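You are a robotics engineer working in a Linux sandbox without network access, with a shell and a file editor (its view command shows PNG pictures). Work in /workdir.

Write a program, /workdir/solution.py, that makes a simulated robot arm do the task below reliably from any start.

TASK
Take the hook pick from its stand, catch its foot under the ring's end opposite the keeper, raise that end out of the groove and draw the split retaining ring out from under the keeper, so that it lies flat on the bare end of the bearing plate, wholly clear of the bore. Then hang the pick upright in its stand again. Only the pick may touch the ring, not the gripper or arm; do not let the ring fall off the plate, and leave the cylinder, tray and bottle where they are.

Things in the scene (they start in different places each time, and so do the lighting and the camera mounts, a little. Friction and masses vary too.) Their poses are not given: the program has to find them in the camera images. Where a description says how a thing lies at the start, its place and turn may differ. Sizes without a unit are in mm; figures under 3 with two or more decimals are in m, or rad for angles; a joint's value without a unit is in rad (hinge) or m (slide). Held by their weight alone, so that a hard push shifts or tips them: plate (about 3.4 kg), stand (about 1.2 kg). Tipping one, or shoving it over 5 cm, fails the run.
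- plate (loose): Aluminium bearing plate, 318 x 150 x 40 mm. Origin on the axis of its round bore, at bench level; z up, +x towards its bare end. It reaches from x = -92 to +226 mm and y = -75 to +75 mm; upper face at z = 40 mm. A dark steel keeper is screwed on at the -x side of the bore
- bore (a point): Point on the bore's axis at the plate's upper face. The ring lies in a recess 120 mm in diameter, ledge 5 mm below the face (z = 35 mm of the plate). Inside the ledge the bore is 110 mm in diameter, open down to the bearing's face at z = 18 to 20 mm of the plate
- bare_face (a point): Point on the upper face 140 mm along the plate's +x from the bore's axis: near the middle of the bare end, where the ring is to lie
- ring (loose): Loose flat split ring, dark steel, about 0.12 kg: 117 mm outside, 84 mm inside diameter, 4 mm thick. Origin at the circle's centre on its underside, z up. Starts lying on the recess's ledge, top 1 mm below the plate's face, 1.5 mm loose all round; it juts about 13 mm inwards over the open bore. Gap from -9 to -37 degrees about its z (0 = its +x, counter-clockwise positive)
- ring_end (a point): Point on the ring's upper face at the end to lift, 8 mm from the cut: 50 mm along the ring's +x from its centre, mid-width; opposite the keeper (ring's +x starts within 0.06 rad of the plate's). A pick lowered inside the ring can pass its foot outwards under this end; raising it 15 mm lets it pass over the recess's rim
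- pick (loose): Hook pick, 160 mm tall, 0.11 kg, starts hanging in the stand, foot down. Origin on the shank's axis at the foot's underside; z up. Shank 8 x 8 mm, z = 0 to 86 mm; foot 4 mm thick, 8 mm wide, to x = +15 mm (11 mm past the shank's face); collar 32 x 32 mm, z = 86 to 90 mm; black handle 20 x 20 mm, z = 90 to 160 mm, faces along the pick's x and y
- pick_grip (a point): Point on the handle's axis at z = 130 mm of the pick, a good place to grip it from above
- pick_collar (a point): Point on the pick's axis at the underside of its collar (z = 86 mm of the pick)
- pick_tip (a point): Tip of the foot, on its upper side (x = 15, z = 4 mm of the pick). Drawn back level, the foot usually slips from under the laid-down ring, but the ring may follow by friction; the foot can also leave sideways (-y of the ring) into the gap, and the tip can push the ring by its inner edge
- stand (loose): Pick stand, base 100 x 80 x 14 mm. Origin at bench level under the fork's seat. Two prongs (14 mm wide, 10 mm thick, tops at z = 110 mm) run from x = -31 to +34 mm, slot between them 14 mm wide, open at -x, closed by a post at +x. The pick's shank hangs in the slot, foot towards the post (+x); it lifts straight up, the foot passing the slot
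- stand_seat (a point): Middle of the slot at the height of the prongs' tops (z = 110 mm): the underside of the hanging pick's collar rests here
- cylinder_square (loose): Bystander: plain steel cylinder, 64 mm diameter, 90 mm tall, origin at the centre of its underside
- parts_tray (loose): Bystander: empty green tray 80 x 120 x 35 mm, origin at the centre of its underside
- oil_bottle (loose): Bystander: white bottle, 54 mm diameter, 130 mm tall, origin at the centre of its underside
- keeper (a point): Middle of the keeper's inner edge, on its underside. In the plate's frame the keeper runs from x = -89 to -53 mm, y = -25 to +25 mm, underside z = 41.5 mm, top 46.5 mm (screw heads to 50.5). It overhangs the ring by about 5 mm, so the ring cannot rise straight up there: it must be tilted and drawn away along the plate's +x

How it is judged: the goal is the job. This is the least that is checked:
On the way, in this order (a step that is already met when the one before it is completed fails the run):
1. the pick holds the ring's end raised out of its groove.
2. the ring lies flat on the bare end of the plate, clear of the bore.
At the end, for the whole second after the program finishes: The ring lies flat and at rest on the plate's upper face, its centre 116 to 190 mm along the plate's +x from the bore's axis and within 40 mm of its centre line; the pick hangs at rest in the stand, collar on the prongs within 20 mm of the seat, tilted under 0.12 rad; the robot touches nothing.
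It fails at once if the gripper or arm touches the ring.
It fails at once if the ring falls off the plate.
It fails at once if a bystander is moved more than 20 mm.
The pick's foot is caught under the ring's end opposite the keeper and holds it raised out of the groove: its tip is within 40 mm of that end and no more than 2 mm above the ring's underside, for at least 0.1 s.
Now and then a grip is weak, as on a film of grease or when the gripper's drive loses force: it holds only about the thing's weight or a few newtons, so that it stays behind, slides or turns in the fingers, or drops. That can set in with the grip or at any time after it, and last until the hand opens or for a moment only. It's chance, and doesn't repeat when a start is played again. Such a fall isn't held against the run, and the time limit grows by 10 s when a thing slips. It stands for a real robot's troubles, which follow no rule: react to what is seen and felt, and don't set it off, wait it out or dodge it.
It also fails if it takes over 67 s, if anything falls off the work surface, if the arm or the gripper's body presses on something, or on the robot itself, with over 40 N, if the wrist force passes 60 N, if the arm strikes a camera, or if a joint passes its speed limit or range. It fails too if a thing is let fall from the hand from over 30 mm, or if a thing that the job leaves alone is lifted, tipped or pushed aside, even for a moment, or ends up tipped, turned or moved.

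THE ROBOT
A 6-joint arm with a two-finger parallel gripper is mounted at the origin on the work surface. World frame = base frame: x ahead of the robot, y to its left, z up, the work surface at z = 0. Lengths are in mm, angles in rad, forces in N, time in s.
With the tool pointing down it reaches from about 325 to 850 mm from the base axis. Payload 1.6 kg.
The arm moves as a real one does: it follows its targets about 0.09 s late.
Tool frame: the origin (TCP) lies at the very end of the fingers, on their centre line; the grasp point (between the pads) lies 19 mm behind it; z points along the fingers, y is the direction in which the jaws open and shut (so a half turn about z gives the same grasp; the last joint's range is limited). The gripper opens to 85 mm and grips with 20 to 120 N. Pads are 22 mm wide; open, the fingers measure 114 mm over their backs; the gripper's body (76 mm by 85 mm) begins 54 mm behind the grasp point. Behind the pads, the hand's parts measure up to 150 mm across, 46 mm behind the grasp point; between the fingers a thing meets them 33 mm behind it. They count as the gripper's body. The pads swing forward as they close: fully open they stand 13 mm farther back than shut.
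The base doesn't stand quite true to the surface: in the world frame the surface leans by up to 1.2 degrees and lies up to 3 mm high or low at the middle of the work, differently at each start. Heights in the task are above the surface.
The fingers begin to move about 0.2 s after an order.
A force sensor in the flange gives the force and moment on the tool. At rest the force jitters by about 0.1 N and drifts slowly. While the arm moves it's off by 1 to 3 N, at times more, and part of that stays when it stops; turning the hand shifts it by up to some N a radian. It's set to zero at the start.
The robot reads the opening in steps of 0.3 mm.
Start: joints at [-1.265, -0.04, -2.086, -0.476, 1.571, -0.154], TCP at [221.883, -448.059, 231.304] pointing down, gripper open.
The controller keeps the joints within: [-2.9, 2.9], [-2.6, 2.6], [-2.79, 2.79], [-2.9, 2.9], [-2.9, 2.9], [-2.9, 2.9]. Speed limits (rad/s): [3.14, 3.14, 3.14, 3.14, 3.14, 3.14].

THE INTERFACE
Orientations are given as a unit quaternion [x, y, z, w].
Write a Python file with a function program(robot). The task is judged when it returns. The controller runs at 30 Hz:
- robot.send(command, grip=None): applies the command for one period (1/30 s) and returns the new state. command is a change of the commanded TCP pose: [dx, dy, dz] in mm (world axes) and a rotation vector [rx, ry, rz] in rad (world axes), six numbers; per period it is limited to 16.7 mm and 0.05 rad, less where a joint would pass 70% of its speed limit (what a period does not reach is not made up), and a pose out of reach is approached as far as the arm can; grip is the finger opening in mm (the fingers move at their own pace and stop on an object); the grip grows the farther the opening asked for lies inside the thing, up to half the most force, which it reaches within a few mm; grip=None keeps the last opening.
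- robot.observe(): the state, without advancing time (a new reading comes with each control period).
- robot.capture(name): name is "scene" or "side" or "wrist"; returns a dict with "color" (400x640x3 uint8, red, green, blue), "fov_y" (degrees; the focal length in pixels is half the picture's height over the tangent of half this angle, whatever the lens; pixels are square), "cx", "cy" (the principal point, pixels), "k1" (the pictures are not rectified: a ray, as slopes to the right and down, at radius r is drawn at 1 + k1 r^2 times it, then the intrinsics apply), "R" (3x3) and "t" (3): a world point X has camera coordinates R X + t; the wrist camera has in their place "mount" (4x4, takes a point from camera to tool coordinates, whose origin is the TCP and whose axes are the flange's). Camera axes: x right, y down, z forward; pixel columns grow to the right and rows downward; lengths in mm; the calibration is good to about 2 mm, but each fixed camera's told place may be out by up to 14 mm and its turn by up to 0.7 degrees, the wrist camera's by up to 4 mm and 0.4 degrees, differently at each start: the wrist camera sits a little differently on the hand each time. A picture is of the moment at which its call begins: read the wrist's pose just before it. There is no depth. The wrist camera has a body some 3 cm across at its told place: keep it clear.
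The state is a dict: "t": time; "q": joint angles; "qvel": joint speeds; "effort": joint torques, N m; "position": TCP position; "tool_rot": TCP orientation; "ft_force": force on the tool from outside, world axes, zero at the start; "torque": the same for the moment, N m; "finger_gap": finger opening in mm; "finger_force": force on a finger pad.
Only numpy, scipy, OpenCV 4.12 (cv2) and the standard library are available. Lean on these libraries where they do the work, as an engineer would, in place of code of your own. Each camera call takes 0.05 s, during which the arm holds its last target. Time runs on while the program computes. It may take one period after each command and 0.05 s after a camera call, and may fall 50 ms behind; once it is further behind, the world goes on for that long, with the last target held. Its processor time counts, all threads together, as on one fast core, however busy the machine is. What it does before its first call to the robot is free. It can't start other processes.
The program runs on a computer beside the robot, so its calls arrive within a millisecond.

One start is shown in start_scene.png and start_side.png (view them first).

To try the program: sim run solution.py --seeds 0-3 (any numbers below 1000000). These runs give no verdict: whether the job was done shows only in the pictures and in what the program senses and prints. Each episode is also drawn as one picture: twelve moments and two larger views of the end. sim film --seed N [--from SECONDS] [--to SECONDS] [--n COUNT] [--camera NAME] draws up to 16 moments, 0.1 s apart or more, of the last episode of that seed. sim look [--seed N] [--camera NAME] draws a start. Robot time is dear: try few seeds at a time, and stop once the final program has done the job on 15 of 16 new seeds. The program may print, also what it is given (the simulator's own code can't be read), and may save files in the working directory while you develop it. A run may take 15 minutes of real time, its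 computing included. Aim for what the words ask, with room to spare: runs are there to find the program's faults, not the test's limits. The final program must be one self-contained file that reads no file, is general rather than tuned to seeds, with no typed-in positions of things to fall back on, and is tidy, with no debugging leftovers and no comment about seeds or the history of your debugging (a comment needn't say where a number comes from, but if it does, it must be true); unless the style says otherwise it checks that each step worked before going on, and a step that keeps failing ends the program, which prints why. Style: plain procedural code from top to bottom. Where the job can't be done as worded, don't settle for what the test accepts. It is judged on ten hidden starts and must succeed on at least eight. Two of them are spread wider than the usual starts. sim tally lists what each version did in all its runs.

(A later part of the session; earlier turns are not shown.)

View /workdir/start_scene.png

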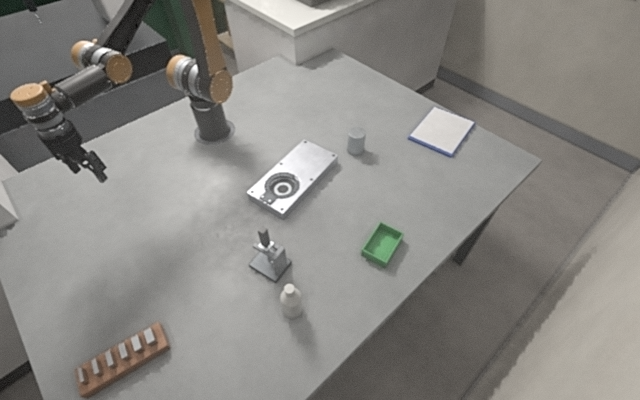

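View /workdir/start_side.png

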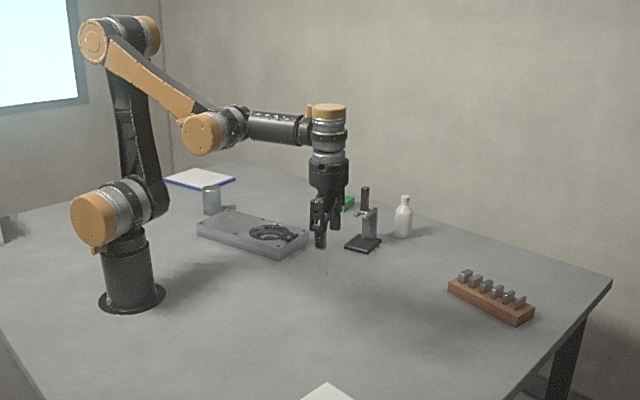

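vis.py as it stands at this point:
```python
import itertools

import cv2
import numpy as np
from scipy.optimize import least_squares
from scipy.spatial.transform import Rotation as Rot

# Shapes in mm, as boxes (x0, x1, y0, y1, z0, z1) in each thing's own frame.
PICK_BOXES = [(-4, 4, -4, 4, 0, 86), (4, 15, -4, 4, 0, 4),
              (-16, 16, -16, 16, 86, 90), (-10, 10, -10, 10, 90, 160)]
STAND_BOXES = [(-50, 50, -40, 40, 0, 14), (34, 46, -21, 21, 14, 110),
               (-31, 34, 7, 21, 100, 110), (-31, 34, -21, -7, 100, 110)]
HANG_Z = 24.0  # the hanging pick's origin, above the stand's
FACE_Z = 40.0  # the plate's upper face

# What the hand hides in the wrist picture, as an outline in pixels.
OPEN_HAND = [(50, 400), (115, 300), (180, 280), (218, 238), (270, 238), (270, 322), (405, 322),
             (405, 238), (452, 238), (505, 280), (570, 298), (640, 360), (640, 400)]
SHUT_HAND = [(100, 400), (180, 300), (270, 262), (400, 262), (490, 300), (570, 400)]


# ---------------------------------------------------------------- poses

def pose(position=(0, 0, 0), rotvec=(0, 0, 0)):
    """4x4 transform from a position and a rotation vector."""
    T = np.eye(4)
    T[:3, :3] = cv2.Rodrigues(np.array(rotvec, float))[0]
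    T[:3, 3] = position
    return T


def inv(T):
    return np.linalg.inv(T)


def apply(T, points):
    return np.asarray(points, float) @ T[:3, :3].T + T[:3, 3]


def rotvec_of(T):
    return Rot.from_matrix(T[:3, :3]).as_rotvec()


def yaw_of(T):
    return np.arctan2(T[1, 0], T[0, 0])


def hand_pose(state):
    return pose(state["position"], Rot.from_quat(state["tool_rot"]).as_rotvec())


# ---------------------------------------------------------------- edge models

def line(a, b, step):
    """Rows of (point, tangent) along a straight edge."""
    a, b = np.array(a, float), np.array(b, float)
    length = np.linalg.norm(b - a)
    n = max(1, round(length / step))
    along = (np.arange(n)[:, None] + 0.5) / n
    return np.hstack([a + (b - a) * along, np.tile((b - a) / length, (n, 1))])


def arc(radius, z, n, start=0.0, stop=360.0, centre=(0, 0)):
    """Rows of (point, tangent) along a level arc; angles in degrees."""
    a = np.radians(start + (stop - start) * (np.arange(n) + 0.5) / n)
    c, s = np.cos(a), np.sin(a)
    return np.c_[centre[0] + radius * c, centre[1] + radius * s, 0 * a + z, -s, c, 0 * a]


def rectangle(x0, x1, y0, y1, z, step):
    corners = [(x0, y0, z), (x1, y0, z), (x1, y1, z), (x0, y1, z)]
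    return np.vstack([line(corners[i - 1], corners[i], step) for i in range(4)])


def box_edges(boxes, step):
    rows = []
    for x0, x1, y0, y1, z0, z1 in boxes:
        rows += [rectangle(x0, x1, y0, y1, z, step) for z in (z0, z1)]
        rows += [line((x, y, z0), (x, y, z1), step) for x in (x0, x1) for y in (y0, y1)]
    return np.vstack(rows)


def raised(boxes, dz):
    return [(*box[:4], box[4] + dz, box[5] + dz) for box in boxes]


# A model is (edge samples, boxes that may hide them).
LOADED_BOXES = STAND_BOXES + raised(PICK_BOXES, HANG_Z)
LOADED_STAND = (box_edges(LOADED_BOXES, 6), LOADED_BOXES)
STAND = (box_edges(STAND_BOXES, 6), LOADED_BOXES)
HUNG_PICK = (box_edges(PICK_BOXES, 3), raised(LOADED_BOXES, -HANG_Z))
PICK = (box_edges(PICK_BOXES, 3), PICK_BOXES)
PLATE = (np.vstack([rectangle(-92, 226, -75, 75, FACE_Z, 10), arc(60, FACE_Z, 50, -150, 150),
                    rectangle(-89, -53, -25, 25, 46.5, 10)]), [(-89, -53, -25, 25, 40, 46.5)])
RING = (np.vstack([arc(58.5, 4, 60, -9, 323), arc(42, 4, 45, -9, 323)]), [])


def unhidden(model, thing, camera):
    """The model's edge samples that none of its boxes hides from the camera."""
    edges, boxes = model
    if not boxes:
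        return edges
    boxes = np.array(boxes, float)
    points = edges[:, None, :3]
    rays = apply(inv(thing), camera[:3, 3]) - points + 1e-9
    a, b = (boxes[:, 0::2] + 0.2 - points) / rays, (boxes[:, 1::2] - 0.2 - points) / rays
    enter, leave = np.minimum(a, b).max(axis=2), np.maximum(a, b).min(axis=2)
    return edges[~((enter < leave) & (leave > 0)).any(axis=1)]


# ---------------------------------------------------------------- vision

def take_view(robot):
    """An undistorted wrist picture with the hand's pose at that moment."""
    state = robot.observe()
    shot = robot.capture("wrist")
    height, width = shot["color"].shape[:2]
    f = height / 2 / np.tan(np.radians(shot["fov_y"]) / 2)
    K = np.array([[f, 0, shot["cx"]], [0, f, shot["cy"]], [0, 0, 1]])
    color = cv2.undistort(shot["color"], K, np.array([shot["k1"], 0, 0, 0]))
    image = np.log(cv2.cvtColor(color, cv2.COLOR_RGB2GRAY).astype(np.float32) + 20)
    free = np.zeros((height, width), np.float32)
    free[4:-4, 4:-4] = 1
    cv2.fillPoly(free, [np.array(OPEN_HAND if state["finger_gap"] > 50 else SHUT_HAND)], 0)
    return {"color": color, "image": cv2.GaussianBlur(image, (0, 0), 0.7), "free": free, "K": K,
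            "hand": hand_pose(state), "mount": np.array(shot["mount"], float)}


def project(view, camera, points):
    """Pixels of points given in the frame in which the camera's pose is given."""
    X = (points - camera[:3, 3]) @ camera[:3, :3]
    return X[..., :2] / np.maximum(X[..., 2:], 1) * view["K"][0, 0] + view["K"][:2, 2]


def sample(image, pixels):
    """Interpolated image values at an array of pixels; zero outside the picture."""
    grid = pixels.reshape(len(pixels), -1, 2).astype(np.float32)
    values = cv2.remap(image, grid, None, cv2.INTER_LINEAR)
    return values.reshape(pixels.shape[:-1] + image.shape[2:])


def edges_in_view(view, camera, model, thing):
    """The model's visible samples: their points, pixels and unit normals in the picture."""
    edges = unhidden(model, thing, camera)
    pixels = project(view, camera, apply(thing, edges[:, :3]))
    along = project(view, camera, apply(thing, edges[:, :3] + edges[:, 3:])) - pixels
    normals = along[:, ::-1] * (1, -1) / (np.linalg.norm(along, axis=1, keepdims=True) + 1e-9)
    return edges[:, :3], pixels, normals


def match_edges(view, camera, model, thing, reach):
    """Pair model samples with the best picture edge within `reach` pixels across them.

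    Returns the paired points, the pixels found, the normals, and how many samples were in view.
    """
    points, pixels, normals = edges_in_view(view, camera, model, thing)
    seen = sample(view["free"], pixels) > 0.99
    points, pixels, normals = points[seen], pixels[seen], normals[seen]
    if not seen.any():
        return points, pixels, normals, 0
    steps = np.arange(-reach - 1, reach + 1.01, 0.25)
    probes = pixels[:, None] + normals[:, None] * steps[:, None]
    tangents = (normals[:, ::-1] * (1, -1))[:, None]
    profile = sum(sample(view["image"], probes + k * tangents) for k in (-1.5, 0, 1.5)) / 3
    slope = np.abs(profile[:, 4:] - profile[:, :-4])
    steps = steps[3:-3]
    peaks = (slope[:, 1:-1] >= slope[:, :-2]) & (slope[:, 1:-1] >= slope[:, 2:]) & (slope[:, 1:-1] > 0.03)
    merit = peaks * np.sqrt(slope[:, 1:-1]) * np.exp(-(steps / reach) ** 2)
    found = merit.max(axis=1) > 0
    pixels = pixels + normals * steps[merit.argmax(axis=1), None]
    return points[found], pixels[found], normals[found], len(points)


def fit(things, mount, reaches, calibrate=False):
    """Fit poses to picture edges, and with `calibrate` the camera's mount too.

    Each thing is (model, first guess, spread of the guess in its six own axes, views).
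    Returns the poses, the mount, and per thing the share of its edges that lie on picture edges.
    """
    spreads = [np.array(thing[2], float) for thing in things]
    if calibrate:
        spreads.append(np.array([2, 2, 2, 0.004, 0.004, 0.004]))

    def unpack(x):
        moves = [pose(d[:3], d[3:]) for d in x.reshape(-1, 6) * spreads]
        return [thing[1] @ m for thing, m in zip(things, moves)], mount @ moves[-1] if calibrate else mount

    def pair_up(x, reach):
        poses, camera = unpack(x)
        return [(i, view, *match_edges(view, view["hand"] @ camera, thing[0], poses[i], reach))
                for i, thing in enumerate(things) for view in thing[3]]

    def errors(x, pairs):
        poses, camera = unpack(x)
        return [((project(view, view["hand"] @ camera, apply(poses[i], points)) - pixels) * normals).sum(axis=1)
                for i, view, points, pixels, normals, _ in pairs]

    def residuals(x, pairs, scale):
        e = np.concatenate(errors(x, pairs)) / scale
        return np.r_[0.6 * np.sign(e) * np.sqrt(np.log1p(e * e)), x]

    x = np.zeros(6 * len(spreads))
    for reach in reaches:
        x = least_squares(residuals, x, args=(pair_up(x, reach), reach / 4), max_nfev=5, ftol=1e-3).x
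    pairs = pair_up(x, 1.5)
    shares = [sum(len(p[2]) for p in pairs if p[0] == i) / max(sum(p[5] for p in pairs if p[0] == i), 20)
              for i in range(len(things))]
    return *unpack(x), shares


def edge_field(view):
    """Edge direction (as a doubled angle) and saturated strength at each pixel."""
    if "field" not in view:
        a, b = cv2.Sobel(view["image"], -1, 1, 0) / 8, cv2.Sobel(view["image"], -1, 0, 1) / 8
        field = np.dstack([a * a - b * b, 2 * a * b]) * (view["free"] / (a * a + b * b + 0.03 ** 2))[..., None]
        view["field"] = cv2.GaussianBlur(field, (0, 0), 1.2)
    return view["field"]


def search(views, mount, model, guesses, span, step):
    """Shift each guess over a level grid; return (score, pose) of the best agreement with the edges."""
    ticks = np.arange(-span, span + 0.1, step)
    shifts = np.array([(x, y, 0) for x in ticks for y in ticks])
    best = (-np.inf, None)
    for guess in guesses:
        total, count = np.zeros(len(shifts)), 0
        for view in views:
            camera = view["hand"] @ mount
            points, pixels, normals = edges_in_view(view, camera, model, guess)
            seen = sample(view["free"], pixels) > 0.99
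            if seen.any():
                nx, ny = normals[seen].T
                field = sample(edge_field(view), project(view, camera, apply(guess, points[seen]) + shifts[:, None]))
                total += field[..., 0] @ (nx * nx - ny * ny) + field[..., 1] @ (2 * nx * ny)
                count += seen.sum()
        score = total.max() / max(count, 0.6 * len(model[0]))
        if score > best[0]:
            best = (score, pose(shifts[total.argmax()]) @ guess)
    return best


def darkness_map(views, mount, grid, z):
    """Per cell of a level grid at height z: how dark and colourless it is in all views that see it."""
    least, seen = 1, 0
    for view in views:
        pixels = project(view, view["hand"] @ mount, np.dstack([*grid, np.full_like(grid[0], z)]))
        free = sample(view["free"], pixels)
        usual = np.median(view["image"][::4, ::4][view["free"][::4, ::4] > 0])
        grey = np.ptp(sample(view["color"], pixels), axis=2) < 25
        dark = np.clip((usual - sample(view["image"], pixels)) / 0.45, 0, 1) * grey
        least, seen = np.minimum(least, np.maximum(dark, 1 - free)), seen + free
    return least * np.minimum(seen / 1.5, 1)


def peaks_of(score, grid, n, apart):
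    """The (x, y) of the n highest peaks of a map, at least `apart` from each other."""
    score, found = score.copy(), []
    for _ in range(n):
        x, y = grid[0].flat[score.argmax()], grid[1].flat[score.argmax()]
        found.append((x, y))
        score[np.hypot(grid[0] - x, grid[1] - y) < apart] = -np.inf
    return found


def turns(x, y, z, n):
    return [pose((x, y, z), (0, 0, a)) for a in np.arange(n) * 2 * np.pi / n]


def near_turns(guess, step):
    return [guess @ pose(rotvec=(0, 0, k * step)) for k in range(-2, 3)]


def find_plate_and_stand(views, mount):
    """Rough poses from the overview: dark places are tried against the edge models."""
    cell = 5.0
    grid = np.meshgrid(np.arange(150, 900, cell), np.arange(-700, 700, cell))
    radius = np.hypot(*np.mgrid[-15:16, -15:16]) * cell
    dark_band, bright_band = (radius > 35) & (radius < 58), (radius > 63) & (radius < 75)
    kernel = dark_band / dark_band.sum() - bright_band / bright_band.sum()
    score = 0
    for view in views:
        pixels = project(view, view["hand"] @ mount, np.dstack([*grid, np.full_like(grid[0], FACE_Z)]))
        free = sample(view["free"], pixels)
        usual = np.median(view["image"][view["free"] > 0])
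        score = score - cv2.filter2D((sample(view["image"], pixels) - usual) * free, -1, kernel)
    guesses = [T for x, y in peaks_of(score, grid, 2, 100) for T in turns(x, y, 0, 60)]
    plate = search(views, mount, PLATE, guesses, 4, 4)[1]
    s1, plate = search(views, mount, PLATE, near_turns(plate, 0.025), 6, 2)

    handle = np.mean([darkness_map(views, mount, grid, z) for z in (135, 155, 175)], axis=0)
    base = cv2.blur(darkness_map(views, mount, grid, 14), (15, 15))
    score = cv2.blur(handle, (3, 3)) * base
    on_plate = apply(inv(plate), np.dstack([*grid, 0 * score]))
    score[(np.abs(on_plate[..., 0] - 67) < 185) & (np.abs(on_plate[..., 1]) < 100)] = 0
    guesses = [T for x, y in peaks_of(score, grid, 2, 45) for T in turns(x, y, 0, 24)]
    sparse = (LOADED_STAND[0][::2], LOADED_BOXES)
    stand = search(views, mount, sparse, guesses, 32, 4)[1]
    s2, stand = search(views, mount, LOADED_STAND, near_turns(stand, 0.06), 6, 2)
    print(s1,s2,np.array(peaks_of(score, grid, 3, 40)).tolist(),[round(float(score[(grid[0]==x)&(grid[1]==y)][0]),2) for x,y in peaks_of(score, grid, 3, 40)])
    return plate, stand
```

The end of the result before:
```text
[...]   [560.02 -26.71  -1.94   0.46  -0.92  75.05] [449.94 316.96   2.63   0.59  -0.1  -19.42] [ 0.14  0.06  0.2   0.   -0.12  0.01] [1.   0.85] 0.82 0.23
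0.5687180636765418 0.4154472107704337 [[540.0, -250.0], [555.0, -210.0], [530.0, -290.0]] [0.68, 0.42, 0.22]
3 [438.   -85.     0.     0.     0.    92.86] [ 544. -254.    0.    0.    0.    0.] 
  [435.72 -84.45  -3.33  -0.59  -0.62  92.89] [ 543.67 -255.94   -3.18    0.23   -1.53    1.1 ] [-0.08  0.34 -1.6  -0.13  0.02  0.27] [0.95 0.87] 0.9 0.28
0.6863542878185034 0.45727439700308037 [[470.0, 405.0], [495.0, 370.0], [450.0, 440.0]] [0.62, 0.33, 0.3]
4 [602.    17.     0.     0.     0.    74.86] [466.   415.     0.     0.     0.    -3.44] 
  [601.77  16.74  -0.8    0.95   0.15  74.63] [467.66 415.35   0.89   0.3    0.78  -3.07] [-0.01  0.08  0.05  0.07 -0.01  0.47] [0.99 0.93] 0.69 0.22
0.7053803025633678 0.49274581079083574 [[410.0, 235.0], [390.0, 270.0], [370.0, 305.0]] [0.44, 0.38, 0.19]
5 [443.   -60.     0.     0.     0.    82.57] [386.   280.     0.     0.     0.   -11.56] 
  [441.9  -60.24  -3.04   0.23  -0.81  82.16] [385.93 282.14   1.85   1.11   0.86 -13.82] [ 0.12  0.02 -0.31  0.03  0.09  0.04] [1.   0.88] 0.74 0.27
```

```bash
cd /workdir; sed -i '/^    print(s1,s2/d; s/s1, plate = search(views, mount, PLATE, near_turns(plate, 0.025), 6, 2)/plate = search(views, mount, PLATE, near_turns(plate, 0.025), 6, 2)[1]/; s/s2, stand = search(views, mount, LOADED_STAND, near_turns(stand, 0.06), 6, 2)/stand = search(views, mount, LOADED_STAND, near_turns(stand, 0.06), 6, 2)[1]/' vis.py
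cat > act1.py <<'E'

DOWN = pose(rotvec=(np.pi, 0, 0))
def show(T): return np.r_[T[:3,3],np.degrees(rotvec_of(pose(rotvec=(0,0,-yaw_of(T)))@T))[:2],np.degrees(yaw_of(T))].round(2)

def wait(robot, periods, grip=None):
    for _ in range(periods):
        state = robot.send(np.zeros(6), grip)
    return state

def move(robot, goal, speed=300, limit=None, grip=None):
    state = robot.observe()
    start, force = hand_pose(state), np.array(state["ft_force"])
    delta = np.r_[goal[:3, 3] - start[:3, 3], rotvec_of(goal @ inv(start))]
    distance, angle = np.linalg.norm(delta[:3]), np.linalg.norm(delta[3:])
    duration = max(distance / speed, angle / 0.85, np.sqrt(distance / 300), np.sqrt(angle / 1.5), 0.1)
    progress = (1 - np.cos(np.linspace(0, np.pi, int(duration * 30) + 2))) / 2
    for share in np.r_[np.diff(progress), np.zeros(4)]:
        state = robot.send(delta * share, grip)
        if limit and np.linalg.norm(state["ft_force"] - force) > limit:
            raise RuntimeError(f"force {state['t']}")

def program(robot):
    np.set_printoptions(suppress=True,precision=2)
    views = []
    for y in (-280, 0, 280):
        move(robot, pose((480, y, 400)) @ DOWN)
        views.append(take_view(robot))
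    told = views[0]["mount"]
    plate, stand = find_plate_and_stand(views, told)
    sp=(8,8,4,.02,.02,.1)
    (plate, stand), mount, sh = fit([(PLATE,plate,sp,views),(LOADED_STAND,stand,sp,views)],told,(5,3,2),True)
    print(robot.observe()['t'],show(plate),show(stand),show(inv(told)@mount),sh)
    grip = pose((0,0,113),(0,0,-np.pi/2)) @ DOWN
    pick = stand @ pose((0,0,HANG_Z))
    move(robot, pose((0,0,170)) @ pick @ grip)
    views.append(take_view(robot))
    move(robot, pose((0,0,70)) @ pick @ grip)
    views.append(take_view(robot))
    (plate, stand), mount, sh = fit([(PLATE,plate,sp,views),(LOADED_STAND,stand,sp,views)],told,(6,3,2,2),True)
    print(robot.observe()['t'],show(plate),show(stand),show(inv(told)@mount),sh)
    (pick,), _, sh = fit([(HUNG_PICK, stand @ pose((0,0,HANG_Z)), (3,2,.5,.01,.01,.06), views[-2:])], mount, (5,3,2))
    print('pick',show(inv(stand)@pick),sh)
    move(robot, pick @ grip, 100, 10, grip=55)
    move(robot, pick @ grip)
    take_view(robot)
    s=wait(robot, 24, 10)
    print('gap',s['finger_gap'],s['finger_force'],s['ft_force'],s['q'])
    held = inv(grip)
    def inhand():
        v=take_view(robot)
        (p,),_,sh=fit([(PICK, v['hand']@held,(1,4,4,.05,.01,.01),[v])],mount,(5,3,2))
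        s=robot.observe()
        print('inhand',round(s['t'],1),show(inv(v['hand']@held)@p),sh,s['finger_gap'],s['finger_force'],s['ft_force'])
        return v
    inhand()
    home = hand_pose(robot.observe())
    move(robot, stand@pose((0,0,125))@inv(stand) @ home, 150, 15)
    inhand()
    def at(x,y,z,tilt=0): return plate @ pose((x,y,z),(0,0,0.1)) @ pose(rotvec=(0,tilt,0)) @ grip
    move(robot, at(16,2,150)); views.append(inhand())
    move(robot, at(16,2,60)); views.append(inhand())
    (plate, stand), mount, sh = fit([(PLATE,plate,sp,views),(LOADED_STAND,stand,sp,views[:-2])],told,(5,3,2),True)
    print(robot.observe()['t'],show(plate),show(stand),show(inv(told)@mount),sh)
    move(robot, at(16,2,25.5), 50, 10); inhand()
    move(robot, at(36,4,25.5), 30, 10); inhand()
    move(robot, at(37,4,47), 30, 15); inhand()
    move(robot, at(80,4,47), 30, 20); inhand()
    move(robot, at(130,4,47), 40, 20); inhand()
    move(robot, at(186,4,46), 40, 20); inhand()
    move(robot, at(186,4,45.5,0.25), 40, 10); inhand()
    move(robot, at(160,2,45.5,0.25), 60, 10); inhand()
    move(robot, at(140,2,150), 200); inhand()
    move(robot, stand@pose((0,0,125))@inv(stand) @ home); inhand()
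    move(robot, stand@pose((0,0,100))@inv(stand) @ home); inhand()
    move(robot, stand@pose((0,0,70))@inv(stand) @ home,30,8)
    move(robot, stand@pose((0,0,1))@inv(stand) @ home,80,8); inhand()
    wait(robot, 20, 55)
    move(robot, pose((0,0,80))@home); take_view(robot)
E
cat > wrap.py <<'E'

_inner = program
def program(robot):
    import pickle, traceback
    class W:
        caps=[]; log=[]
        def observe(s): return robot.observe()
        def send(s,c,grip=None):
            st=robot.send(c,grip); s.log.append((np.array(c),grip,st)); return st
        def capture(s,n):
            st=robot.observe(); c=robot.capture(n); d=dict(c); d['s']=st; d['name']=n; s.caps.append(d); return c
    w=W()
    try: _inner(w)
    except Exception: print(traceback.format_exc())
    tag=int(abs(robot.capture('scene')['t'][0])*1000); print('tag',tag)
    pickle.dump((w.caps,w.log),open(f'd/r_{tag}.pkl','wb'))
E
cat vis.py act1.py wrap.py > dev.py; sim run dev.py --seeds 0,4
```

```text
seed 0: ran (31.32 s, 0.45 s of it while the program computed)
  peaks (forces smoothed over 0.04 s; joint_speed as a share of its limit): {'wrist_N': 2.72, 'joint_speed': 0.33}
  printed:
    4.1833 [ 517.59 -200.85    1.71    0.03   -0.87   72.28] [ 453.61 -433.6    -3.94    0.64    0.78  -25.74] [-0.2  -0.03 -0.46  0.02  0.12  0.44] [0.9887387387387387, 0.884310618066561]
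    7.65 [ 518.79 -199.33    0.82    0.25   -1.17   72.31] [ 454.98 -431.46   -3.82    0.79    0.92  -25.72] [-1.64 -2.3  -0.89 -0.08  0.11  0.44] [0.9855334538878843, 0.907679033649698]
    pick [ 1.44  1.29 23.51  0.25 -0.62  1.67] [0.9775280898876404]
    gap 19.380000000000003 60.2967631816864 [ 4.31 -3.09 -0.35] [-0.89  0.45 -1.81 -0.67  1.59  1.1 ]
    inhand 9.7 [ 0.33 -1.46  0.54 -1.35  0.01 -0.26] [0.7485714285714286] 19.380000000000003 60.29625177383423 [ 4.31 -3.35 -0.35]
    inhand 10.7 [ 0.37 -1.62  1.14 -1.06  0.1  -0.14] [0.9542857142857143] 19.380000000000003 60.29122710227966 [ 4.31 -3.18 -1.7 ]
    inhand 13.0 [ 0.32 -2.69  3.05 -1.    0.12 -0.44] [0.9485714285714286] 19.380000000000003 60.21331429481506 [-5.06 -2.11 -1.02]
    inhand 13.8 [ 0.4  -1.8   1.92 -0.74  0.07 -0.31] [0.9137931034482759] 19.380000000000003 60.178502798080444 [-5.35 -1.14 -0.7 ]
    13.85 [ 518.59 -199.76    0.58    0.5    -1.     72.25] [ 455.16 -431.02   -3.61    0.82    0.9   -25.63] [-1.86 -1.33  0.02  0.04  0.16  0.44] [0.9804147465437788, 0.9004329004329005]
    inhand 14.8 [ 0.39 -1.49  1.98 -0.86  0.09 -0.43] [0.9022988505747126] 19.380000000000003 60.17274856567383 [-5.26 -1.11 -1.03]
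    inhand 15.6 [ 0.62 -1.86  2.08 -1.02 -0.36 -0.06] [0.8571428571428571] 19.380000000000003 60.17510533332825 [-5.43 -2.03 -0.99]
    inhand 16.5 [ 0.41 -1.85  2.64 -1.12  0.07 -0.66] [0.8959537572254336] 19.380000000000003 60.07739245891571 [-5.87 -1.42 -2.54]
    inhand 18.2 [ 0.39 -0.34  4.23  0.09  0.32 -0.29] [0.7528735632183908] 19.380000000000003 60.04098057746887 [-5.16 -2.14 -1.45]
    inhand 19.6 [ 0.41 -0.79  3.61 -0.28  0.23 -0.35] [0.8103448275862069] 19.380000000000003 60.04027783870697 [-5.4  -1.7  -1.82]
    inhand 21.2 [ 0.36 -0.42  4.77  0.26  0.36 -0.34] [0.8218390804597702] 19.380000000000003 60.00013589859009 [-5.47 -1.96 -1.72]
    inhand 22.1 [ 0.64 -1.15 -0.29 -1.62 -0.26  0.  ] [0.9428571428571428] 19.380000000000003 59.97524678707123 [-5.84 -1.79 -2.94]
    inhand 22.8 [ 0.44 -1.23  0.88 -1.26 -0.04 -0.27] [0.9425287356321839] 19.380000000000003 60.031388998031616 [-5.15 -1.37 -2.6 ]
    inhand 23.6 [ 0.36 -1.85  1.82 -1.35  0.08 -0.67] [0.861271676300578] 19.380000000000003 60.12314200401306 [-5.04 -1.53 -1.77]
    inhand 25.9 [ 0.39 -1.06  0.38 -1.24  0.08 -0.18] [0.9314285714285714] 19.380000000000003 60.05568265914917 [ 4.09 -2.53 -0.87]
    inhand 26.4 [ 0.25 -1.14  0.7  -1.19  0.22 -0.22] [0.9714285714285714] 19.380000000000003 60.08872747421265 [ 4.13 -3.43 -0.91]
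    inhand 28.6 [ 0.34 -0.96  0.37 -1.46  0.11 -0.23] [0.72] 19.380000000000003 60.086731910705566 [ 4.67 -2.93 -1.17]
    tag 396834
seed 4: ran (28.33 s, 0.5 s of it while the program computed)
  peaks (forces smoothed over 0.04 s; joint_speed as a share of its limit): {'wrist_N': 9.84, 'joint_speed': 0.63}
  printed:
    4.2167 [602.23  17.4   -0.74  -0.02   0.24  74.7 ] [466.89 415.31  -0.13  -0.11   1.12  -1.56] [-0.05  0.13 -0.1   0.05 -0.08  0.46] [0.9841269841269841, 0.9125596184419714]
    7.0833 [599.84  16.81  -0.67   0.14   0.22  74.67] [464.22 414.75  -0.97  -0.17   1.36  -1.05] [ 0.23  1.48  0.35 -0.06 -0.04  0.46] [0.9850746268656716, 0.9145597210113339]
    pick [ 1.5   0.62 23.42  0.03 -0.59  0.93] [0.8430232558139535]
    gap 19.380000000000003 60.22501587867737 [ 0.1   1.1  -0.12] [ 0.6   0.43 -1.82 -0.67  1.58  2.17]
    inhand 9.2 [ 0.21  0.2   4.03  0.35  0.3  -0.17] [0.6892655367231638] 19.380000000000003 60.22306680679321 [-0.18  1.37 -0.09]
    inhand 10.2 [ 0.14  0.38 -1.54 -0.11  0.14  0.09] [0.8763440860215054] 19.380000000000003 63.392043113708496 [-0.14  1.97 -1.1 ]
    inhand 12.1 [-0.12  0.13 -1.77 -0.5   0.21 -0.03] [0.8972972972972973] 19.380000000000003 63.61949443817139 [ 2.94 -0.39 -1.05]
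    inhand 12.8 [ 0.11 -0.04 -0.02 -0.16  0.35 -0.11] [0.949438202247191] 19.380000000000003 63.6148202419281 [ 3.11 -1.28 -0.36]
    12.9 [599.77  16.95  -0.58   0.73   0.15  74.67] [464.41 414.69  -1.24  -0.24   1.41  -1.13] [-0.38  1.84  0.59  0.02  0.01  0.48] [0.9694656488549618, 0.9136125654450262]
    inhand 13.8 [ 0.27  0.38 -1.01 -0.2   0.41  0.15] [0.9157303370786517] 19.380000000000003 63.60910892486572 [ 2.98 -0.53 -0.41]
    inhand 14.6 [0.45 0.8  0.32 0.31 0.38 0.07] [0.8522727272727273] 19.380000000000003 63.61021399497986 [ 2.9  -0.97 -0.41]
    inhand 15.6 [ 2.24 -0.39  1.92 -0.01 -0.37 -0.18] [0.7988826815642458] 19.380000000000003 63.4442925453186 [ 2.59 -1.03 -1.89]
    inhand 17.2 [ 0.04  0.97 -2.79 -0.31  0.34  0.2 ] [0.8674033149171271] 19.380000000000003 63.57333183288574 [ 2.26 -1.75 -1.18]
    inhand 18.7 [ 0.18  0.59 -1.88 -0.3   0.36  0.11] [0.8444444444444444] 19.380000000000003 63.52175831794739 [ 2.49 -2.01 -1.99]
    inhand 20.3 [ 0.34  0.11 -0.37 -0.07  0.43 -0.16] [0.8444444444444444] 19.380000000000003 63.56245994567871 [ 3.07 -1.53 -2.06]
    inhand 21.2 [ 0.52 -0.07  0.17 -0.11  0.37 -0.13] [0.888268156424581] 19.380000000000003 63.537254333496094 [ 2.35 -1.04 -0.37]
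    inhand 21.8 [ 0.55  0.07 -0.77 -0.26  0.38 -0.31] [0.8839779005524862] 19.380000000000003 63.95355820655823 [ 3.09 -0.2   1.24]
    inhand 22.6 [ 0.23  0.27 -1.69 -0.5   0.29  0.16] [0.8166666666666667] 19.380000000000003 63.61701965332031 [ 2.77 -0.85 -1.83]
    inhand 24.5 [ 0.46  0.24 -1.41 -0.24  0.25 -0.  ] [0.8763440860215054] 19.380000000000003 63.62043857574463 [ 0.12  1.56 -1.3 ]
    inhand 25.0 [ 0.32  0.38 -1.41 -0.1   0.33  0.12] [0.9005524861878453] 19.380000000000003 63.61746311187744 [-0.6   1.16 -0.25]
    Traceback (most recent call last):
      File "/workdir/dev.py", line 390, in program
        try: _inner(w)
             ~~~~~~^^^
      File "/workdir/dev.py", line 375, in program
        move(robot, stand@pose((0,0,1))@inv(stand) @ home,80,8); inhand()
        ~~~~^^^^^^^^^^^^^^^^^^^^^^^^^^^^^^^^^^^^^^^^^^^^^^^^^^^
      File "/workdir/dev.py", line 319, in move
        raise RuntimeError(f"force {state['t']}")
    RuntimeError: force 26.9833
    
    tag 388458
seed 0 drawn, picture: /workdir/pics/film_9_0.png
seed 4 drawn, picture: /workdir/pics/film_9_4.png
2 run
```

View /workdir/pics/film_9_0.png

```bash
cd /workdir; cat > caps.py <<'E'
import sys,pickle,cv2,numpy as np
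caps,log=pickle.load(open(sys.argv[1],'rb'))
a=int(sys.argv[2]) if len(sys.argv)>2 else 3
b=int(sys.argv[3]) if len(sys.argv)>3 else 99
ims=[]
for i,c in list(enumerate(caps))[a:b]:
    im=c['color'][20:340,120:520,::-1].copy();cv2.putText(im,f"{i} {c['s']['t']:.1f}",(5,15),0,.5,(0,255,255));ims.append(im)
while len(ims)%5: ims.append(ims[0]*0)
cv2.imwrite('m.png',np.vstack([np.hstack(ims[i:i+5]) for i in range(0,len(ims),5)]))
E
python3 caps.py d/r_388458.pkl; mv m.png m2.png; python3 caps.py d/r_396834.pkl
```

View /workdir/m.png

View /workdir/m2.png

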